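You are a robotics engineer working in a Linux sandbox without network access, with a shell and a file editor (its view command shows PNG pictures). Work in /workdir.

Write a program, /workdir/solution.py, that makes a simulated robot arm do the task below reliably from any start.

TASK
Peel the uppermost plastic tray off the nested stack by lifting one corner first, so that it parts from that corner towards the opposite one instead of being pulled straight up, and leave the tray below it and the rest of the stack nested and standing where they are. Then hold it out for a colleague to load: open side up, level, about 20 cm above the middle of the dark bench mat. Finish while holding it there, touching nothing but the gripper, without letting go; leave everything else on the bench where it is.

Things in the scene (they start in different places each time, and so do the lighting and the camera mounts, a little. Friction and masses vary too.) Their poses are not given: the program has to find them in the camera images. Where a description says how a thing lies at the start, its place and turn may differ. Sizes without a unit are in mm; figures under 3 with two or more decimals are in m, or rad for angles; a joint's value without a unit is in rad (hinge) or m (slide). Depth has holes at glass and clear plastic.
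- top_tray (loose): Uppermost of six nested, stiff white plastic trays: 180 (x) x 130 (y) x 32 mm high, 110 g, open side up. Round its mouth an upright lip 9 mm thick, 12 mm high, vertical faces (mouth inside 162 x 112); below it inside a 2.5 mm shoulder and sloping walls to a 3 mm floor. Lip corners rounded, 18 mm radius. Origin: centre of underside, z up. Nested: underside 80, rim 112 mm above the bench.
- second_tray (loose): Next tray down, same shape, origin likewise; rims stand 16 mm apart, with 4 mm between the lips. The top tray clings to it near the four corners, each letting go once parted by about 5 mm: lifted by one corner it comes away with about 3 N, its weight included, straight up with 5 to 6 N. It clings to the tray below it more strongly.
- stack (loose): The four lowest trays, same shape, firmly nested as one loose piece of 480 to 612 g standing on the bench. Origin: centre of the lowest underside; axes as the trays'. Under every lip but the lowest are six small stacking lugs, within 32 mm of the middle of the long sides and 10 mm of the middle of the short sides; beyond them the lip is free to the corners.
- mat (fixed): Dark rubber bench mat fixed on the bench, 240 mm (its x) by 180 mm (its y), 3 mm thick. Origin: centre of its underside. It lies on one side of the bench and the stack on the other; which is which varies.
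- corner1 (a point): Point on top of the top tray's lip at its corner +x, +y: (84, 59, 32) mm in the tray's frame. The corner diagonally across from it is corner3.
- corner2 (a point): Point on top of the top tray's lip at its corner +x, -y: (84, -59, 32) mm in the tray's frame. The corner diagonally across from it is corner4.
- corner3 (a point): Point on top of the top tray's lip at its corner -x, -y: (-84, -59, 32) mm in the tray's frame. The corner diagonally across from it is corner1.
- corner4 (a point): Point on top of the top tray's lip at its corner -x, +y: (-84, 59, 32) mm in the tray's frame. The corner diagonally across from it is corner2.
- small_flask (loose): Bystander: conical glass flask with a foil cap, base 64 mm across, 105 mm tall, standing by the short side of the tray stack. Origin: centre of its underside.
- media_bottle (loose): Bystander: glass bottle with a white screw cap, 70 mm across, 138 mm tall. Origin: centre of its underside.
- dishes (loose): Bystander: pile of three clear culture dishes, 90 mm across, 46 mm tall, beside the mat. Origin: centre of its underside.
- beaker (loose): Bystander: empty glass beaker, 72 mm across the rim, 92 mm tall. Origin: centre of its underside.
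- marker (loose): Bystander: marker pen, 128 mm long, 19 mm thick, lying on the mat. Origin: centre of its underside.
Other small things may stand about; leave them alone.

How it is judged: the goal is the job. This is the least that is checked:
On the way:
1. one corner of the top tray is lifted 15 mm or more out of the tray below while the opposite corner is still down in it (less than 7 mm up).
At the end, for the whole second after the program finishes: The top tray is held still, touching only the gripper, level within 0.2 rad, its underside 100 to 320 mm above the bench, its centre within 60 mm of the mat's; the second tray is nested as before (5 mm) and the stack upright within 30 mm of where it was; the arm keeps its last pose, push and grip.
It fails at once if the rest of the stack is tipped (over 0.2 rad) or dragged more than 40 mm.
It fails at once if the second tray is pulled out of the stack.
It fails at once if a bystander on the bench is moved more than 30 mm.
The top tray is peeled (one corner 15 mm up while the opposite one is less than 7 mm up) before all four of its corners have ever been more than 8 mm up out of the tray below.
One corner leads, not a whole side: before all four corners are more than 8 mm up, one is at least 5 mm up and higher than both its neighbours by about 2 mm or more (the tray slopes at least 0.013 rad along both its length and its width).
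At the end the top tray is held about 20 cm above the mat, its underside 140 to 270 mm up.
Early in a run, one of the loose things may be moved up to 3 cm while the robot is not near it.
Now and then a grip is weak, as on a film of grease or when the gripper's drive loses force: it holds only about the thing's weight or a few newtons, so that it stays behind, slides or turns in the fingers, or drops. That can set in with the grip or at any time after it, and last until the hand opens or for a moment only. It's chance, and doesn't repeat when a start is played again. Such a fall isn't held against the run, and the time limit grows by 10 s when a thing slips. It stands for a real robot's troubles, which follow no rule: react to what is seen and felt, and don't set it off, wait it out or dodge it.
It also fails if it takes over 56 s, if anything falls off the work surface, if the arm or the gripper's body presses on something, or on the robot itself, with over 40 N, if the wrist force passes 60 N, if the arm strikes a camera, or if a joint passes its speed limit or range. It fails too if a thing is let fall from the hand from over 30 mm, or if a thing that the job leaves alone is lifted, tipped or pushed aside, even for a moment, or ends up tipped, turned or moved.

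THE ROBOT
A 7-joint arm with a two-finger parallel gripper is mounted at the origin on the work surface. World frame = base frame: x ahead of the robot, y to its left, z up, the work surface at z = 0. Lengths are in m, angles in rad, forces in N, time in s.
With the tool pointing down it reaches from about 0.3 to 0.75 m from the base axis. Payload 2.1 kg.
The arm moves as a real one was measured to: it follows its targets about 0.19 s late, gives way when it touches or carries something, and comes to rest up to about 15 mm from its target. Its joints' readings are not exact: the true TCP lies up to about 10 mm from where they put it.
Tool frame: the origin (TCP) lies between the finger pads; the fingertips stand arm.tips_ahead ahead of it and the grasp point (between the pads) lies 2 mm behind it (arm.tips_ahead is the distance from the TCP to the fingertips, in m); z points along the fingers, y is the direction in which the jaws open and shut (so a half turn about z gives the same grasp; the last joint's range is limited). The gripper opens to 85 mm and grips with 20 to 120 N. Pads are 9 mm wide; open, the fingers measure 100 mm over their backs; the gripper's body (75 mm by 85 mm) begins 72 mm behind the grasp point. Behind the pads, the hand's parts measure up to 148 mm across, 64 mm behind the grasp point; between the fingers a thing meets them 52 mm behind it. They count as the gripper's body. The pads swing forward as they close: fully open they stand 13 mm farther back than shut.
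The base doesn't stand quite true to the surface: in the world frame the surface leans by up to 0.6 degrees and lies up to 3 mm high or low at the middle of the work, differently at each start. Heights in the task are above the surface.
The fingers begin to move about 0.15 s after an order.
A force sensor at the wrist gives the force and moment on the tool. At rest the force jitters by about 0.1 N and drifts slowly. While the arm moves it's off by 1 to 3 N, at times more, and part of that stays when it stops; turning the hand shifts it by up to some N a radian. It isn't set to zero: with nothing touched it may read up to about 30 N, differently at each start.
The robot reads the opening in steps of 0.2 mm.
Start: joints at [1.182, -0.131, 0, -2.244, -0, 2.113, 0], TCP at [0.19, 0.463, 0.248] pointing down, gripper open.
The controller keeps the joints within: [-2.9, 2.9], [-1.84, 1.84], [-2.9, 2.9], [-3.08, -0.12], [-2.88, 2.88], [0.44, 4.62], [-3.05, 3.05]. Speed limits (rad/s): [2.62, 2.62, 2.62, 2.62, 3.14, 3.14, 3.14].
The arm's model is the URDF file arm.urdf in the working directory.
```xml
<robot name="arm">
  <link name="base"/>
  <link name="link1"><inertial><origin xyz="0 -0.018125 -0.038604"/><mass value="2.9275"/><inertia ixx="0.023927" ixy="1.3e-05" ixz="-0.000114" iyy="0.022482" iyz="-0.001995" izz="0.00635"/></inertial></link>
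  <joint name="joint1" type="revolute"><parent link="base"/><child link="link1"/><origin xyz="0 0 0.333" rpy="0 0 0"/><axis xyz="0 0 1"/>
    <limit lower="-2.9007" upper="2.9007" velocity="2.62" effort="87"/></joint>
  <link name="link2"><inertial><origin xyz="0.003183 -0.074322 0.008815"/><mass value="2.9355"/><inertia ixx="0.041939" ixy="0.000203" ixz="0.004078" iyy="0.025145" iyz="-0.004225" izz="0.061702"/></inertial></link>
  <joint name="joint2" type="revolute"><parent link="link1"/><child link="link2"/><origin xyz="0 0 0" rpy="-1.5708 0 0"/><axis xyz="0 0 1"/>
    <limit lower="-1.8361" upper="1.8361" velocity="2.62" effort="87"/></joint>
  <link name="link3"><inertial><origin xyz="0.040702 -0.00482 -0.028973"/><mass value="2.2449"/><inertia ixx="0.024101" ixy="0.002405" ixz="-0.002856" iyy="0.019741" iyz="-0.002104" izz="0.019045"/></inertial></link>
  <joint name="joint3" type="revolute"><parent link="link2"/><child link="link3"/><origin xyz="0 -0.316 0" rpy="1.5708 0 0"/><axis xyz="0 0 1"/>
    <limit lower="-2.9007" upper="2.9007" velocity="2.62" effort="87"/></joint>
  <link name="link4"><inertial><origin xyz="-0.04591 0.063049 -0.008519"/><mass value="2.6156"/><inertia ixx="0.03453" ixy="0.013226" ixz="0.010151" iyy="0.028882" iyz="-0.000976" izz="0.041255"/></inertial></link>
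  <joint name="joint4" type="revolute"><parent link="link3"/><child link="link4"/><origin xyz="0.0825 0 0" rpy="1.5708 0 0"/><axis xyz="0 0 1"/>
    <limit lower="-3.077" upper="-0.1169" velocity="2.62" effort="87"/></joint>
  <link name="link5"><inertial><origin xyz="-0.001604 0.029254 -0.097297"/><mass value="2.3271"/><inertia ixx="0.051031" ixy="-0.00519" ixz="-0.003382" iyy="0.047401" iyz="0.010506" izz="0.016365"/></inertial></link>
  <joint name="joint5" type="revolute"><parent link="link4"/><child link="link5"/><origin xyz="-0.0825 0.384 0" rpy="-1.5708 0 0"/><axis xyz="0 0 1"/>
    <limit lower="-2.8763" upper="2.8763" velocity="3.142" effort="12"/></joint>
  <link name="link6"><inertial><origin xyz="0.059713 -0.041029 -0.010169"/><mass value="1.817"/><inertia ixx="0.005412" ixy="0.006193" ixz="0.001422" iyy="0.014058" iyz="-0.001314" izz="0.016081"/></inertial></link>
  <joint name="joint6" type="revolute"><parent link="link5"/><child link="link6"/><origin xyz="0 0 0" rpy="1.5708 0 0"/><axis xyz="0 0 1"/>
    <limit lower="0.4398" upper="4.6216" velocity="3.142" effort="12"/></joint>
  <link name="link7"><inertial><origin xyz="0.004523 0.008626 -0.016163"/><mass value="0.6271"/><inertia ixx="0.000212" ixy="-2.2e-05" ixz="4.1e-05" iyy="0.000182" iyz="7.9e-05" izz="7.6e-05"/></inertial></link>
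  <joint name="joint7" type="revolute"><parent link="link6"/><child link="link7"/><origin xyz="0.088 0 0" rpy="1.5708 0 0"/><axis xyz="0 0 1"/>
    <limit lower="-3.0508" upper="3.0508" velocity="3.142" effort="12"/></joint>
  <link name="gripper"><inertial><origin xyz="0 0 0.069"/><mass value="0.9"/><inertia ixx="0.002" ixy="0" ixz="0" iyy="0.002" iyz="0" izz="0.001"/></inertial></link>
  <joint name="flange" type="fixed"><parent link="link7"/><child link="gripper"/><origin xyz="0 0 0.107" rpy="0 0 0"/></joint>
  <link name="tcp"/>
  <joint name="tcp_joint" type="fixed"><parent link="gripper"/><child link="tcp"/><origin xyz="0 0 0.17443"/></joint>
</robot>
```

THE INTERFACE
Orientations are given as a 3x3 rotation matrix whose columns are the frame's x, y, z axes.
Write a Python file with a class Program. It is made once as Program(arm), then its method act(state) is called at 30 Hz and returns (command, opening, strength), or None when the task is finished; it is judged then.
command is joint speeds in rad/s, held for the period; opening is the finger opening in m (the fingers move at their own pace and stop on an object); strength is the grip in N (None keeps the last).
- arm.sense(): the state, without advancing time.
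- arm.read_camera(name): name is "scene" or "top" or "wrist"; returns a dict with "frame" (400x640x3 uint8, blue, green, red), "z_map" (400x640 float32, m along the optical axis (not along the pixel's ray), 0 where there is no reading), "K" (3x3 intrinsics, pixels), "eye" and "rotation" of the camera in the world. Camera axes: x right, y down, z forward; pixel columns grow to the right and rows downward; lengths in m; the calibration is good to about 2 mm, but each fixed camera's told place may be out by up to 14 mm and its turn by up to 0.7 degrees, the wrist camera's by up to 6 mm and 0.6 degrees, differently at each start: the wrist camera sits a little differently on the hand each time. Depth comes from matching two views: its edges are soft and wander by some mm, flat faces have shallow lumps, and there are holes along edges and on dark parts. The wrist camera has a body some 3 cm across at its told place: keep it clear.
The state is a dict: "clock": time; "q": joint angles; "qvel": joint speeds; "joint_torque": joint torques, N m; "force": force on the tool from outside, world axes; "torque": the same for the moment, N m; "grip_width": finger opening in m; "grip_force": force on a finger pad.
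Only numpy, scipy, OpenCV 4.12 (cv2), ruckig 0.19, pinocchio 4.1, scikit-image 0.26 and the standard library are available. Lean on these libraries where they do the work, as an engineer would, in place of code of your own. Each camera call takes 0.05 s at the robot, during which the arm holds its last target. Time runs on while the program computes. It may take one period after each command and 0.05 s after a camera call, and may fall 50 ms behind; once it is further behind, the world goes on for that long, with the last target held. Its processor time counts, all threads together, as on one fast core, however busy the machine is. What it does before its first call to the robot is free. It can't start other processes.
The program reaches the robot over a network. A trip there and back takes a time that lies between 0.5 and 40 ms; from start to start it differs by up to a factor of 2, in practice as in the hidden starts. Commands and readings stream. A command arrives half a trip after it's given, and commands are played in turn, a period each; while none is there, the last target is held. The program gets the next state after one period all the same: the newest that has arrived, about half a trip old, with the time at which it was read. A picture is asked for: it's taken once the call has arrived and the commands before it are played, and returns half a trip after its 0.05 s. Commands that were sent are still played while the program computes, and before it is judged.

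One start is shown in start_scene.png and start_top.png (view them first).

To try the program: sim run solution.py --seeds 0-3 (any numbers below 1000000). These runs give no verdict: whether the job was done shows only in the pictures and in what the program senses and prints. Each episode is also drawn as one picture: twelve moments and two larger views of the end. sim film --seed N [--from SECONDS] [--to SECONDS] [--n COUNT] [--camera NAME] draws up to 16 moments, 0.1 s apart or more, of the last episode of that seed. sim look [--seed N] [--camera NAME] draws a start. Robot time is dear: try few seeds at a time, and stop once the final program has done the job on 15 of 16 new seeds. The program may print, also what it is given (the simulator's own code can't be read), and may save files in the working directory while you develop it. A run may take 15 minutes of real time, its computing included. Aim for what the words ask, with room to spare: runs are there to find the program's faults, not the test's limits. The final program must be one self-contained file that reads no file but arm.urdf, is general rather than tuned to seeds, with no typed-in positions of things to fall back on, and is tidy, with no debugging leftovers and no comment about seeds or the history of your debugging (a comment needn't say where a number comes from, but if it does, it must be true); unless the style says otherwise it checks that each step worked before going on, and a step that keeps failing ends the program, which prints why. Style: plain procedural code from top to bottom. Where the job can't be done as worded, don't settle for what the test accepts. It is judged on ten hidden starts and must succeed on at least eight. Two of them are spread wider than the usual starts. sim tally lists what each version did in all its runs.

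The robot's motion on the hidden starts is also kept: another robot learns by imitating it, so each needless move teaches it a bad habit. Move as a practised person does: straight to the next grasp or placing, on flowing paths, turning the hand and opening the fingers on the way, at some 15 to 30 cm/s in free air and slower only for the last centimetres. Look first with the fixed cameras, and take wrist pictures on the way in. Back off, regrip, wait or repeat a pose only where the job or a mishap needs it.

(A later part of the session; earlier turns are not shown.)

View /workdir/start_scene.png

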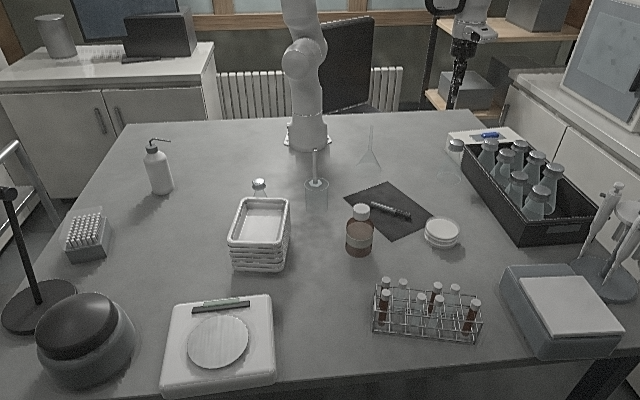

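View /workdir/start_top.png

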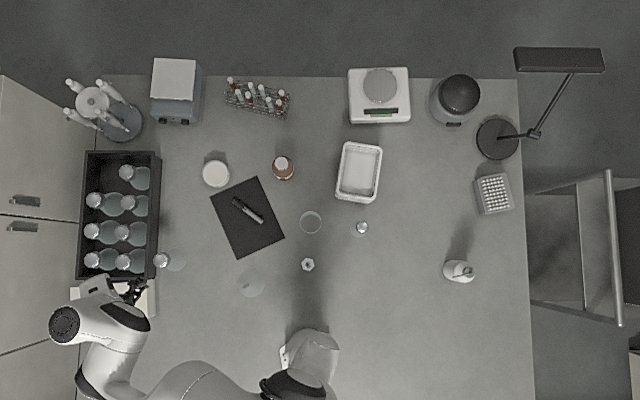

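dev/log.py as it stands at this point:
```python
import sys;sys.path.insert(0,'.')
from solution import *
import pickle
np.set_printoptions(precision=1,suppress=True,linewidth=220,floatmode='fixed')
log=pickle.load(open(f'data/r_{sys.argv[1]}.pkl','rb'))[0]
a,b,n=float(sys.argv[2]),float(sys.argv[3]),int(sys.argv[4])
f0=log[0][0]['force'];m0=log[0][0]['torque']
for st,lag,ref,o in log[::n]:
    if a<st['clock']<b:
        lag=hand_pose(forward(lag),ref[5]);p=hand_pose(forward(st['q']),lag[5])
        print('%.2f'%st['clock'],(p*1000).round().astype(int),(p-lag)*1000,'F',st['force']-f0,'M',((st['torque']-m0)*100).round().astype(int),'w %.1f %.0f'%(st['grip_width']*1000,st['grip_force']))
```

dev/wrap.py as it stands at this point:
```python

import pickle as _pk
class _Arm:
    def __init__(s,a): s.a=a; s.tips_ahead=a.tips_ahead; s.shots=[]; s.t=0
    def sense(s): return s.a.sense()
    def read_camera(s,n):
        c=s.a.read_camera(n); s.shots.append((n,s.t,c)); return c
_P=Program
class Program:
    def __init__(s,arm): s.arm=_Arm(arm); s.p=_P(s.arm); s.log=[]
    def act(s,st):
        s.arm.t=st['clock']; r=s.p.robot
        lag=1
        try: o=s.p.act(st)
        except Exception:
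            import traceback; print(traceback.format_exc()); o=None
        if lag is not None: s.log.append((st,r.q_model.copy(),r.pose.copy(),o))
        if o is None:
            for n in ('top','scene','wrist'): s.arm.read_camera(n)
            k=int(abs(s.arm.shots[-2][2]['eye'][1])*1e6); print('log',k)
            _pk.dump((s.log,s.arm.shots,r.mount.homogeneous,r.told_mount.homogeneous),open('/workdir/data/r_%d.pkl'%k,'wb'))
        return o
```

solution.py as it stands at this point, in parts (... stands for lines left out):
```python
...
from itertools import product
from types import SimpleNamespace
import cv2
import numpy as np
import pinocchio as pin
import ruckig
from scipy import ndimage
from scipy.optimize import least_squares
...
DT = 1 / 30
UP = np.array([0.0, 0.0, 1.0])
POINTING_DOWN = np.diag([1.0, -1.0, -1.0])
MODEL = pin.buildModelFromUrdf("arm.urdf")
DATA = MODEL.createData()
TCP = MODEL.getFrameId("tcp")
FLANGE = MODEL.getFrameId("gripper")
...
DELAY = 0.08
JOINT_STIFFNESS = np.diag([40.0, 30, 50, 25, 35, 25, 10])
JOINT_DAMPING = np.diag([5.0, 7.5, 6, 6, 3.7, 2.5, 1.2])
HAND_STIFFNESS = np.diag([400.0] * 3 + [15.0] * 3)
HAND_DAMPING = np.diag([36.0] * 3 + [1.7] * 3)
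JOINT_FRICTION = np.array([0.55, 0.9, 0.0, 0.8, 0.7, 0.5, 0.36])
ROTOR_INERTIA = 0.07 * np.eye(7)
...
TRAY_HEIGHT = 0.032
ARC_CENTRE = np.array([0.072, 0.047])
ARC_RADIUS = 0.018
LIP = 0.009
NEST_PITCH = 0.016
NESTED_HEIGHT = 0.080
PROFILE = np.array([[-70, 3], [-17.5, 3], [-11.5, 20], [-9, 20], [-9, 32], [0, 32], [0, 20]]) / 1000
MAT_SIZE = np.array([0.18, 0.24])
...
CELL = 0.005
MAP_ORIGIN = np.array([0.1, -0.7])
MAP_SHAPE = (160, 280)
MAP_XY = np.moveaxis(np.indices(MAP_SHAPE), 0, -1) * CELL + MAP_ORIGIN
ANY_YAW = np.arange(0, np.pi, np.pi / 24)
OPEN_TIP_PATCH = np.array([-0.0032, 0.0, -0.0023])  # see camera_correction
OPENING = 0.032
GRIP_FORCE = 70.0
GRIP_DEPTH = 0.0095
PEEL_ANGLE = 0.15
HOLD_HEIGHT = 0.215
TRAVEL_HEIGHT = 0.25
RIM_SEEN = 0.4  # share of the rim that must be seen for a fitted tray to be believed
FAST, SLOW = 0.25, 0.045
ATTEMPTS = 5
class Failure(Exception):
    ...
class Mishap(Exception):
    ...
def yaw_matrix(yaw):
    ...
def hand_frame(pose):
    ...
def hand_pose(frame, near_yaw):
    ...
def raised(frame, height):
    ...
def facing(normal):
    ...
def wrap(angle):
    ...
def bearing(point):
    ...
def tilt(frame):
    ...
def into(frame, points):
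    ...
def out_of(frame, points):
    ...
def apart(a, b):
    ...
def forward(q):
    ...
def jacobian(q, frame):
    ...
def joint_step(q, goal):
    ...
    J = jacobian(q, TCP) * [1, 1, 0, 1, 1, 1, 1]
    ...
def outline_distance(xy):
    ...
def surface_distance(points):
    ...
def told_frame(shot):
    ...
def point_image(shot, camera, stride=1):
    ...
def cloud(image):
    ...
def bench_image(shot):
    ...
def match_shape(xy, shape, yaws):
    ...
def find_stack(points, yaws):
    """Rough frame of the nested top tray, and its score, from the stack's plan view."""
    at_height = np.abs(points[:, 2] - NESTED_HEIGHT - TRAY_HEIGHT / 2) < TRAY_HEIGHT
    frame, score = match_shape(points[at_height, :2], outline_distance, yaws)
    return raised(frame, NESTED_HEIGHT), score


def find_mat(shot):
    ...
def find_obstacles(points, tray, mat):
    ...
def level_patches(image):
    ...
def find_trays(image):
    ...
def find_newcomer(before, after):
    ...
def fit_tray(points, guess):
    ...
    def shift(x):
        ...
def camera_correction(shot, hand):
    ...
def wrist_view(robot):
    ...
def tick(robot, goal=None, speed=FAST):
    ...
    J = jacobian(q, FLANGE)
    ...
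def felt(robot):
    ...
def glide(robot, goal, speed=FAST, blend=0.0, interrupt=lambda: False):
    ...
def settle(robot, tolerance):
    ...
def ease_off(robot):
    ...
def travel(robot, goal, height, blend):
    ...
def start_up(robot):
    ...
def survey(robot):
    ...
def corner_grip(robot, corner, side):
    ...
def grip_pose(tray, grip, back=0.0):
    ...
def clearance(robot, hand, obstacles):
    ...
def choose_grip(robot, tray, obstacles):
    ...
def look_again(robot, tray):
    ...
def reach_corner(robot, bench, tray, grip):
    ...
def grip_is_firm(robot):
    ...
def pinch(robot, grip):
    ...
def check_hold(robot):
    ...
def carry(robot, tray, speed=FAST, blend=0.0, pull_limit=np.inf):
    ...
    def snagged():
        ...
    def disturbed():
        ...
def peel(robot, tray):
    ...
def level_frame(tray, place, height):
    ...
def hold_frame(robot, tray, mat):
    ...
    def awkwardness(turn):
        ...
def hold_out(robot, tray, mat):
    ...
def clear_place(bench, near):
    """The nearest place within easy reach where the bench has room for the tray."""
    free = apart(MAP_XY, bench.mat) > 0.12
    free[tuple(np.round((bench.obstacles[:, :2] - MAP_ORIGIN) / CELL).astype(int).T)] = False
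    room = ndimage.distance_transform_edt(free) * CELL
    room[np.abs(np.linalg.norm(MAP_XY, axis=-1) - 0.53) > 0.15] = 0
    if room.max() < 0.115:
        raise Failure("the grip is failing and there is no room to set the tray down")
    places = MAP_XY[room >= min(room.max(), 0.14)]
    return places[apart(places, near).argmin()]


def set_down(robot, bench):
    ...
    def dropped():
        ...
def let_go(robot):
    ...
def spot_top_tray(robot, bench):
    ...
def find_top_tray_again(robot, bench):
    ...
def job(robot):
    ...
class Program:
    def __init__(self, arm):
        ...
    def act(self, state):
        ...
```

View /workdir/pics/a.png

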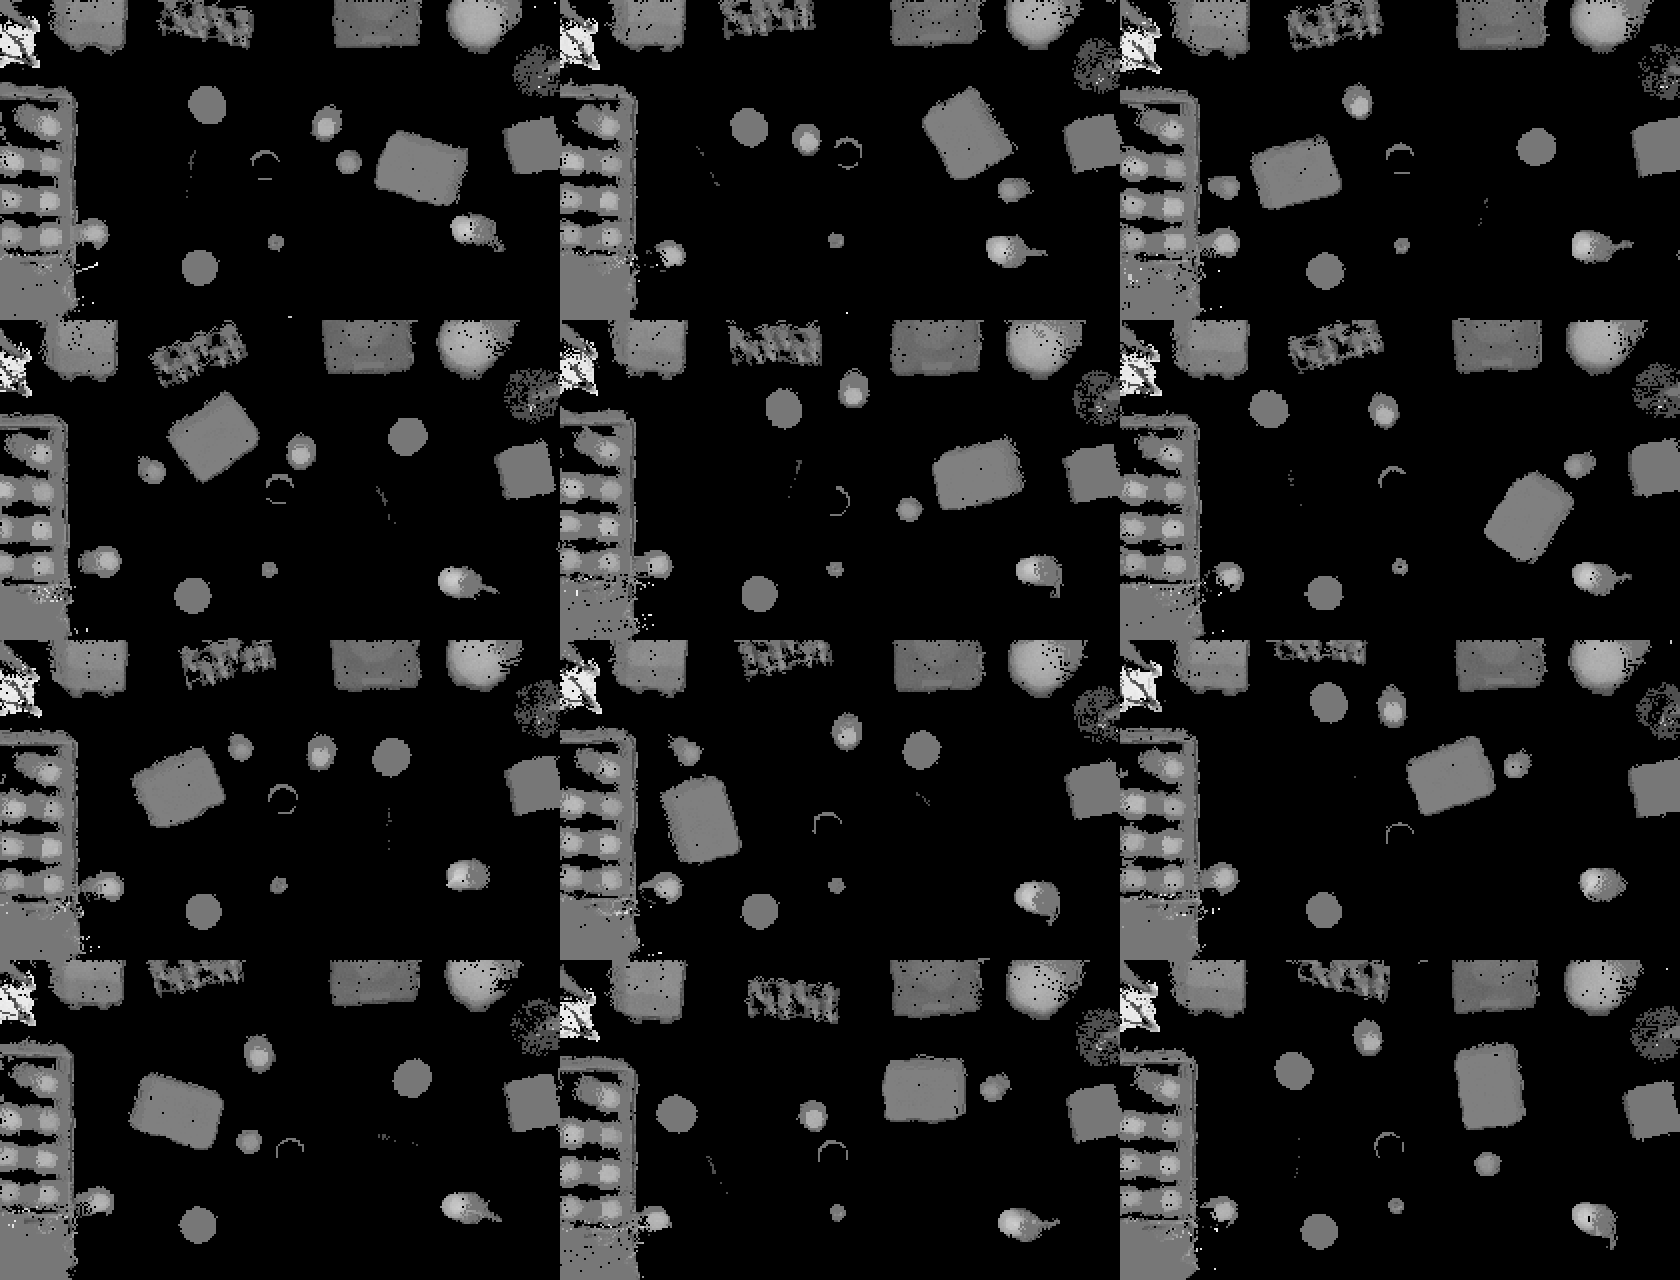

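```bash
cd /workdir; python3 - <<'E'
s=open('solution.py').read()
s=s.replace('''    frame, score = match_shape(points[at_height, :2], outline_distance, yaws)''','''    in_reach = np.linalg.norm(points[:, :2], axis=1) < 0.84
    frame, score = match_shape(points[at_height & in_reach, :2], outline_distance, yaws)''')
s=s.replace("ndimage.distance_transform_edt(free) * CELL","ndimage.distance_transform_edt(np.pad(free, 1))[1:-1, 1:-1] * CELL")
open('solution.py','w').write(s)
w=open('dev/wrap.py').read()
w=w.replace("        if lag is not None:","""        if o is not None and FAKE:
            if r.grip is not None and not hasattr(s,'t0'): s.t0=st['clock']
            if hasattr(s,'t0') and FAKE[0]<st['clock']-s.t0<FAKE[0]+FAKE[1] and not hasattr(s,'done'):
                if o[1]>0: s.done=1
                else: o=(o[0],FAKE[2],o[2])
        if lag is not None:""")
w+='''
_fit=fit_tray;_seen=[]
def fit_tray(p,g):
    t,s=_fit(p,g);_seen.append(round(float(s),2));return t,s
_job=job
def job(r):
    try: yield from _job(r)
    finally:
        print('seen',_seen,'w',r.state['grip_width'])
        if r.grip is not None:
            d=r.first_grip.inverse()*r.grip;print('inhand',(d.translation*1000).round(1),pin.log3(d.rotation).round(3))
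'''
open('dev/wrap.py','w').write(w)
E
cat > dev/run.sh <<'E'
cd /workdir; (cat solution.py; echo "FAKE=${2:-None}"; cat dev/wrap.py) > dev/logged.py; sim run dev/logged.py --seeds $1 | grep -v -e printed: | sed 's/peaks.*limit)://'
E
sh dev/run.sh 0-1; sh dev/run.sh 11-11 "(0.5,0.5,0.012)";  sh dev/run.sh 12-12 "(3.4,0.3,0.013)"; sh dev/run.sh 13-13 "(3.0,30,0.0085)"
```

```text
seed 0: ran (12.75 s, 0.12 s of it while the program computed)
   {'wrist_N': 3.87, 'joint_speed': 0.31}
    Peel: gripped corner +24 mm, opposite corner -0 mm
    Holding the tray 215 mm up over the mat, 0.003 rad off level
    seen [1.0, 0.96, 0.83, 0.79, 0.79, 0.79] w 0.004646
    inhand [-0.7  0.5  0.3] [-0.005 -0.007  0.013]
    log 115413
seed 1: ran (10.82 s, 0.12 s of it while the program computed)
   {'wrist_N': 3.67, 'joint_speed': 0.3}
    Peel: gripped corner +25 mm, opposite corner +1 mm
    Holding the tray 215 mm up over the mat, 0.009 rad off level
    seen [1.0, 1.0, 0.83, 0.71, 0.71, 0.79, 0.79] w 0.00404
    inhand [-0.4  0.1 -3.3] [-0.039 -0.09   0.001]
    log 129943
seed 0 drawn, picture: /workdir/pics/film_28_0.png
seed 1 drawn, picture: /workdir/pics/film_28_1.png
2 run
seed 11: ran (16.31 s, 0.11 s of it while the program computed)
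   {'wrist_N': 10.05, 'joint_speed': 0.3}
    At 6.5 s the tray slipped
    Peel: gripped corner +24 mm, opposite corner +0 mm
    Holding the tray 215 mm up over the mat, 0.010 rad off level
    seen [1.0, 0.83, 0.83, 0.79, 0.83, 0.92, 0.92, 0.83, 0.79, 0.79, 0.79] w 0.004848
    inhand [0.4 1.1 0.2] [-0.005 -0.004  0.042]
    log 90308
seed 11 drawn, picture: /workdir/pics/film_29_11.png
1 run
seed 12: ran (17.86 s, 0.12 s of it while the program computed)
   {'wrist_N': 3.61, 'joint_speed': 0.48}
    Peel: gripped corner +25 mm, opposite corner +2 mm
    At 8.4 s the tray slipped
    Holding the tray 214 mm up over the mat, 0.006 rad off level
    seen [1.0, 0.92, 0.88, 0.71, 0.71, 0.0, 1.0, 0.96, 0.92, 0.88, 0.71, 0.71] w 0.004646
    inhand [-0.8  0.5  0.3] [-0.004 -0.003  0.01 ]
    log 95355
seed 12 drawn, picture: /workdir/pics/film_30_12.png
1 run
seed 13: ran (20.59 s, 0.11 s of it while the program computed)
   {'wrist_N': 3.96, 'joint_speed': 0.26}
    Peel: gripped corner +23 mm, opposite corner -3 mm
    At 7.8 s the tray slipped
    Holding the tray 215 mm up over the mat, 0.005 rad off level
    seen [1.0, 0.92, 0.71, 0.62, 0.62, 0.62, 0.71, 0.71, 0.71, 0.62, 0.62] w 0.004646
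    inhand [-1.4  1.4  0.2] [-0.009  0.006 -0.006]
    log 105978
seed 13 drawn, picture: /workdir/pics/film_31_13.png
1 run
```

```bash
cd /workdir; python3 dev/log.py 90308 3.5 11 3 | cut -c1-175; python3 dev/log.py 129943 4.5 10 3 | awk '{print $1,$(NF-1),$NF}' | tr '\n' ';'
```

View /workdir/pics/film_30_12.png

View /workdir/pics/film_31_13.png

```text
3.58 [ 512 -127  206   -8   -9  777] [ 1.2  2.1  1.4 13.1  1.6 -2.8] F [-0.4 -0.8  0.6] M [0 0 1] w 31.9 0
3.73 [ 518 -128  183   -9  -14  769] [ 1.9 -0.1  0.5 11.9  1.8 -3.0] F [-0.4  0.5 -0.1] M [0 3 1] w 31.9 0
3.83 [ 519 -128  173   -9  -13  766] [ 2.0 -0.9  0.0 11.7  3.0 -3.3] F [ 0.2  0.1 -1.0] M [1 6 1] w 31.9 0
3.93 [ 521 -127  168   -9  -13  764] [ 3.1 -1.3 -0.0 11.5  3.1 -3.1] F [-0.1 -0.0 -0.2] M [1 4 2] w 31.9 0
4.03 [ 522 -127  164   -9  -13  763] [ 3.5 -1.4  0.0 11.2  2.8 -1.6] F [0.1 0.1 0.3] M [2 2 0] w 31.9 0
4.13 [ 523 -126  160   -8  -11  764] [ 3.6 -1.2  0.2 11.2  3.5 -0.1] F [-0.6 -0.4 -0.3] M [2 5 1] w 31.9 0
4.23 [ 523 -125  155   -8  -10  763] [ 3.9 -1.1 -0.1 11.0  3.3  0.9] F [ 0.1  0.3 -0.2] M [1 3 1] w 31.9 0
4.33 [ 523 -125  151   -8  -11  762] [ 3.3 -0.9 -1.2 11.0  3.5  1.3] F [ 0.0 -0.6 -0.3] M [0 4 1] w 31.9 0
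4.43 [ 522 -125  148   -8  -12  761] [ 2.7 -0.6 -1.7 11.1  3.6  1.5] F [0.1 0.3 0.1] M [0 4 2] w 31.9 0
4.53 [ 522 -125  145   -8  -13  759] [ 2.2 -0.3 -1.7 11.1  3.4  1.5] F [-0.3  0.3  0.4] M [2 5 2] w 31.9 0
4.68 [ 522 -125  139   -9  -14  758] [ 2.0 -0.1 -1.3 11.1  3.1  1.4] F [-0.0  0.0 -0.0] M [2 5 1] w 31.9 0
4.78 [ 523 -125  136   -9  -15  756] [ 2.0 -0.1 -1.0 11.1  2.7  0.7] F [-0.1  0.1  0.1] M [1 5 1] w 31.9 0
4.88 [ 523 -125  133   -9  -15  755] [ 2.0 -0.1 -0.9 11.0  2.3 -0.3] F [ 0.0 -0.1  0.4] M [-1  5  1] w 31.9 0
4.98 [ 524 -125  128   -9  -16  753] [ 2.0 -0.1 -1.0 10.9  2.2 -1.1] F [-0.1 -0.7  0.3] M [1 4 2] w 31.9 0
5.08 [ 524 -125  124   -9  -16  753] [ 2.0 -0.2 -1.5 10.8  2.4 -1.5] F [-0.7 -0.4 -0.0] M [1 5 2] w 31.9 0
5.18 [ 524 -125  122   -9  -16  752] [ 2.0 -0.2 -2.0 10.9  2.9 -1.7] F [-0.1  0.3  0.2] M [1 4 2] w 31.9 0
5.28 [ 524 -125  120   -9  -15  752] [ 1.8 -0.3 -1.8 10.9  3.3 -1.7] F [-0.0 -0.1  0.3] M [1 4 0] w 31.9 0
5.38 [ 524 -125  119   -9  -14  752] [ 1.6 -0.3 -1.9 11.0  3.5 -1.9] F [-0.1 -0.0  0.2] M [1 4 2] w 30.5 0
5.48 [ 524 -125  118   -9  -14  752] [ 1.4 -0.3 -2.0 11.1  3.7 -2.0] F [-0.2  0.1  0.0] M [1 4 0] w 16.2 0
5.58 [ 525 -125  119   -9  -16  752] [ 1.6 -0.4 -2.0 10.7  2.3 -2.6] F [-0.9 -0.3  1.9] M [-5 18 -3] w 4.6 69
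5.68 [ 525 -125  119   -9  -16  752] [ 1.5 -0.4 -2.3 10.8  2.5 -3.1] F [-1.1 -0.1  2.8] M [-3 28 -3] w 4.6 70
5.78 [ 525 -125  119   -9  -16  752] [ 1.4 -0.4 -2.7 10.2  1.9 -3.4] F [-1.6 -1.0  3.3] M [-30  41  -3] w 4.6 71
5.88 [ 525 -126  119   -9  -15  751] [ 1.4  0.2 -4.1  5.1 -0.9 -3.8] F [-0.1 -0.5 -1.3] M [-3  9  0] w 6.9 35
5.98 [ 524 -126  120   -7   -8  753] [ 1.2  0.2 -5.2 -2.6 -0.5 -1.9] F [ 0.0 -0.2 -1.3] M [ -6 -11  -1] w 6.9 34
6.14 [ 524 -126  123    0    2  755] [  1.9  -1.0  -5.4 -10.5   0.1   0.0] F [ 0.4 -0.4 -1.5] M [ -8 -10   0] w 6.9 34
6.24 [ 524 -126  124    7    6  755] [  1.3  -0.6  -6.0 -12.1   1.8   0.1] F [ 0.0  0.1 -1.6] M [ 3 -2  1] w 6.9 34
6.34 [ 524 -127  127   17   11  756] [  0.4   0.1  -6.5 -11.8   4.5   1.3] F [-0.2 -0.3 -1.5] M [4 9 2] w 8.3 13
6.44 [ 525 -128  131   31   15  755] [  1.2  -0.4  -5.4 -11.4   3.0   1.7] F [-0.4 -0.3 -0.2] M [-6 -1  2] w 11.9 0
6.54 [ 525 -128  134   43   20  754] [  2.0  -1.2  -3.7 -10.5   1.9   1.5] F [-0.1 -0.2  0.1] M [-9 -2  1] w 11.9 0
6.69 [ 525 -128  136   52   24  754] [ 1.9 -1.2 -2.6 -9.9  1.6  1.3] F [-0.2  0.0 -0.1] M [-7  0  2] w 11.9 0
6.79 [ 526 -128  137   52   24  754] [ 1.7 -1.2 -1.6 -7.7  2.7  1.6] F [ 0.2 -0.4 -0.2] M [-10  -5   1] w 11.9 0
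6.89 [ 525 -127  135   51   22  754] [ 1.3 -1.0  0.3  1.1  5.3  1.4] F [-1.3  0.9  5.2] M [33 47  3] w 2.2 58
6.99 [ 528 -128  134   42    8  751] [ 3.0 -1.4  3.3  8.2  1.3 -1.4] F [-0.9  0.3  4.9] M [28 50  2] w 0.0 2
7.09 [ 529 -127  132   28   -3  749] [ 3.1  0.1  6.5 13.1  1.5 -3.5] F [-3.1  1.6  9.7] M [54 88  4] w 0.0 5
7.19 [ 530 -126  132   17   -7  752] [ 3.8  1.7  9.2 13.8  1.2 -2.0] F [-2.2  0.6  7.2] M [ 6 60  4] w 0.0 3
7.29 [ 530 -126  132   17   -7  753] [ 5.5  1.4 10.0 14.2 -0.9 -2.3] F [-1.9  0.3  7.2] M [18 56  3] w 0.0 3
7.39 [ 530 -126  132   18   -6  753] [ 7.5  0.7 10.2  6.4 -8.1 -1.9] F [-0.7  1.2  7.4] M [37 20  2] w 0.0 4
7.49 [ 529 -126  132   19   -4  754] [  8.9   0.4  10.6  -4.2 -16.7   0.2] F [1.1 0.6 6.5] M [ 21 -35  -1] w -0.0 3
7.59 [ 528 -126  132   22    0  755] [  9.6  -0.0  10.4 -11.9 -21.2   1.4] F [1.2 0.3 5.1] M [  3 -38   0] w -0.0 3
7.69 [ 526 -127  133   29    8  755] [  8.8  -0.5   9.2 -14.8 -20.5   1.8] F [ 2.0 -1.1  4.4] M [-53 -62   1] w 1.4 2
7.79 [ 525 -130  133   34   12  754] [  8.2  -2.7   7.6 -17.4 -19.8   1.7] F [ 1.8 -1.6  3.8] M [-44 -38   2] w 16.0 2
7.89 [ 524 -132  131   40   18  752] [  7.1  -4.6   5.6 -17.6 -16.7   1.0] F [ 0.7 -1.7  2.6] M [-39 -23   1] w 30.7 1
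7.99 [ 523 -132  131   45   22  752] [  6.1  -5.3   4.5 -16.5 -13.9   0.7] F [ 1.1 -1.9  2.5] M [-55 -25   2] w 31.9 1
8.09 [ 523 -132  132   47   24  752] [  5.3  -6.5   2.4 -17.2 -11.1   0.3] F [ 0.3 -1.1  1.1] M [-30 -18   1] w 31.9 0
8.19 [ 522 -131  134   50   31  753] [  2.8  -6.7  -2.2 -15.5  -1.6   1.2] F [-0.2 -0.3 -0.7] M [-8  0  2] w 31.9 0
8.29 [ 522 -129  139   52   36  756] [  1.2  -6.4  -6.2 -14.1   5.0   3.0] F [ 0.2 -0.4 -0.5] M [-8 -1  0] w 31.9 0
8.39 [ 523 -129  147   53   36  758] [  0.8  -6.2  -8.0 -13.5   7.9   5.0] F [-0.5 -0.3 -0.0] M [-7 -2  1] w 31.9 0
8.49 [ 525 -128  157   53   33  759] [  1.1  -6.3  -7.8 -13.3   8.5   6.9] F [ 0.5 -0.4 -0.2] M [-7 -4  2] w 31.9 0
8.65 [ 527 -129  170   51   24  760] [  1.8  -6.2  -6.5 -13.5   7.7  10.3] F [ 0.0 -0.2  0.6] M [-8 -3  2] w 31.9 0
8.75 [ 528 -129  175   50   19  761] [  2.4  -6.4  -5.7 -13.2   6.1  11.3] F [-0.6 -0.1  0.1] M [-9  4  2] w 31.9 0
8.85 [ 528 -127  178   49   15  764] [ 4.6 -6.6 -4.0 -8.6  2.3  8.5] F [ 0.1 -1.4  1.2] M [-16  -5   1] w 31.9 0
9.00 [ 523 -118  175   44   23  785] [ 5.0 -1.9 -2.4 11.2  2.7 -1.2] F [ 0.4 -0.3  0.4] M [-6 -2  1] w 31.9 0
9.10 [ 519 -114  170   32   28  804] [ 5.0  0.8 -1.6 17.9  3.2 -5.4] F [-0.0 -0.4  0.1] M [ 2 -1  0] w 31.9 0
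9.20 [ 516 -114  166   13   31  824] [ 4.6  1.7 -1.3 16.1  3.0 -5.1] F [ 0.7 -0.7  0.6] M [-1 -3  1] w 31.9 0
9.30 [ 513 -115  160   -3   32  840] [ 4.1  1.1 -1.5 14.1  3.4 -3.8] F [-0.2  0.1  0.2] M [-4 -2  2] w 31.9 0
9.40 [ 510 -115  155  -12   33  852] [ 3.7  0.7 -2.3 13.2  4.0 -1.2] F [ 0.2  0.6 -0.3] M [ 2 -2  1] w 31.9 0
9.50 [ 508 -114  151  -16   33  858] [ 3.0  0.8 -2.4 12.8  4.2  0.8] F [ 0.4  0.1 -0.5] M [2 0 2] w 31.9 0
9.66 [ 506 -114  146  -19   32  861] [ 2.3  1.0 -1.6 12.1  3.6  3.1] F [ 0.4 -0.3 -0.0] M [ 1 -1  1] w 31.9 0
9.76 [ 506 -114  143  -19   32  861] [ 2.3  1.5 -1.0 12.2  3.1  4.0] F [-0.5  0.2  0.2] M [ 2 -1  1] w 31.9 0
9.86 [ 507 -114  140  -19   31  861] [ 2.4  1.8 -0.7 12.5  2.5  4.6] F [-0.4  0.1  0.8] M [ 3 -2  1] w 31.9 0
9.96 [ 507 -114  135  -19   31  861] [ 2.5  2.2 -0.7 12.9  2.2  5.1] F [-0.1  0.1  0.8] M [ 2 -2  1] w 31.9 0
10.06 [ 507 -114  130  -18   31  861] [ 2.5  2.5 -1.2 13.5  2.2  5.5] F [ 0.2 -0.2  0.5] M [ 2 -2  2] w 31.9 0
10.16 [ 507 -114  127  -18   32  861] [ 2.5  2.9 -2.0 14.4  2.7  5.8] F [-0.0  0.1  0.3] M [ 1 -1  1] w 31.9 0
10.26 [ 507 -114  125  -18   33  861] [ 2.6  3.3 -1.9 15.2  2.9  6.3] F [0.3 0.1 0.3] M [ 2 -3  1] w 31.9 0
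10.36 [ 507 -114  124  -18   34  860] [ 2.6  3.8 -1.9 15.9  3.0  6.5] F [ 0.1 -0.1  0.2] M [ 3 -1  2] w 31.9 0
10.46 [ 507 -114  123  -18   34  860] [ 2.5  4.1 -2.0 16.1  3.1  6.7] F [0.1 0.1 0.1] M [ 2 -3  2] w 21.0 0
10.56 [ 507 -115  123  -20   32  859] [ 2.9  3.7 -2.1 14.9  1.1  6.1] F [-0.8 -0.1  0.7] M [ -1  38 -24] w 6.7 39
10.66 [ 507 -115  123  -20   32  856] [ 2.6  3.4 -2.5 15.0  1.5  3.7] F [-0.3  0.3  1.7] M [19 10 -5] w 4.8 66
10.76 [ 507 -115  123  -20   32  856] [ 2.7  3.5 -2.8 14.9  1.1  3.4] F [-0.4  0.3  1.8] M [ 9 10 -6] w 4.8 66
10.86 [ 507 -115  124  -20   32  856] [ 2.6  3.8 -4.0 11.7 -1.3  2.6] F [-0.4  0.6 -0.9] M [22  7 -5] w 4.8 66
10.96 [ 506 -116  125  -19   40  855] [ 1.8  3.6 -5.3  5.2 -0.9  1.1] F [ 0.2  0.2 -1.0] M [10 -1  1] w 4.8 66
4.59 4.8 69;4.69 4.8 69;4.79 4.8 69;4.89 4.8 69;4.99 4.8 69;5.09 4.8 69;5.19 4.8 69;5.29 4.8 69;5.39 4.8 69;5.49 4.8 69;5.65 4.8 69;5.75 4.8 69;5.85 4.8 69;5.95 4.8 69;6.05 4.8 69;6.15 4.8 69;6.25 4.8 69;6.35 4.8 69;6.45 4.8 69;6.60 4.8 69;6.70 4.8 69;6.80 4.8 69;6.90 4.8 69;7.00 4.8 69;7.10 4.8 69;7.20 4.8 69;7.30 4.8 69;7.40 4.8 69;7.50 5.3 62;7.60 4.0 75;7.70 4.0 74;7.80 4.0 74;7.90 4.0 74;8.00 4.0 74;8.10 4.0 74;8.25 4.0 74;8.35 4.0 74;8.45 4.0 74;8.55 4.0 74;8.65 4.0 74;8.75 4.0 74;8.85 4.0 74;8.95 4.0 74;9.05 4.0 74;9.15 4.0 74;9.25 4.0 74;
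```

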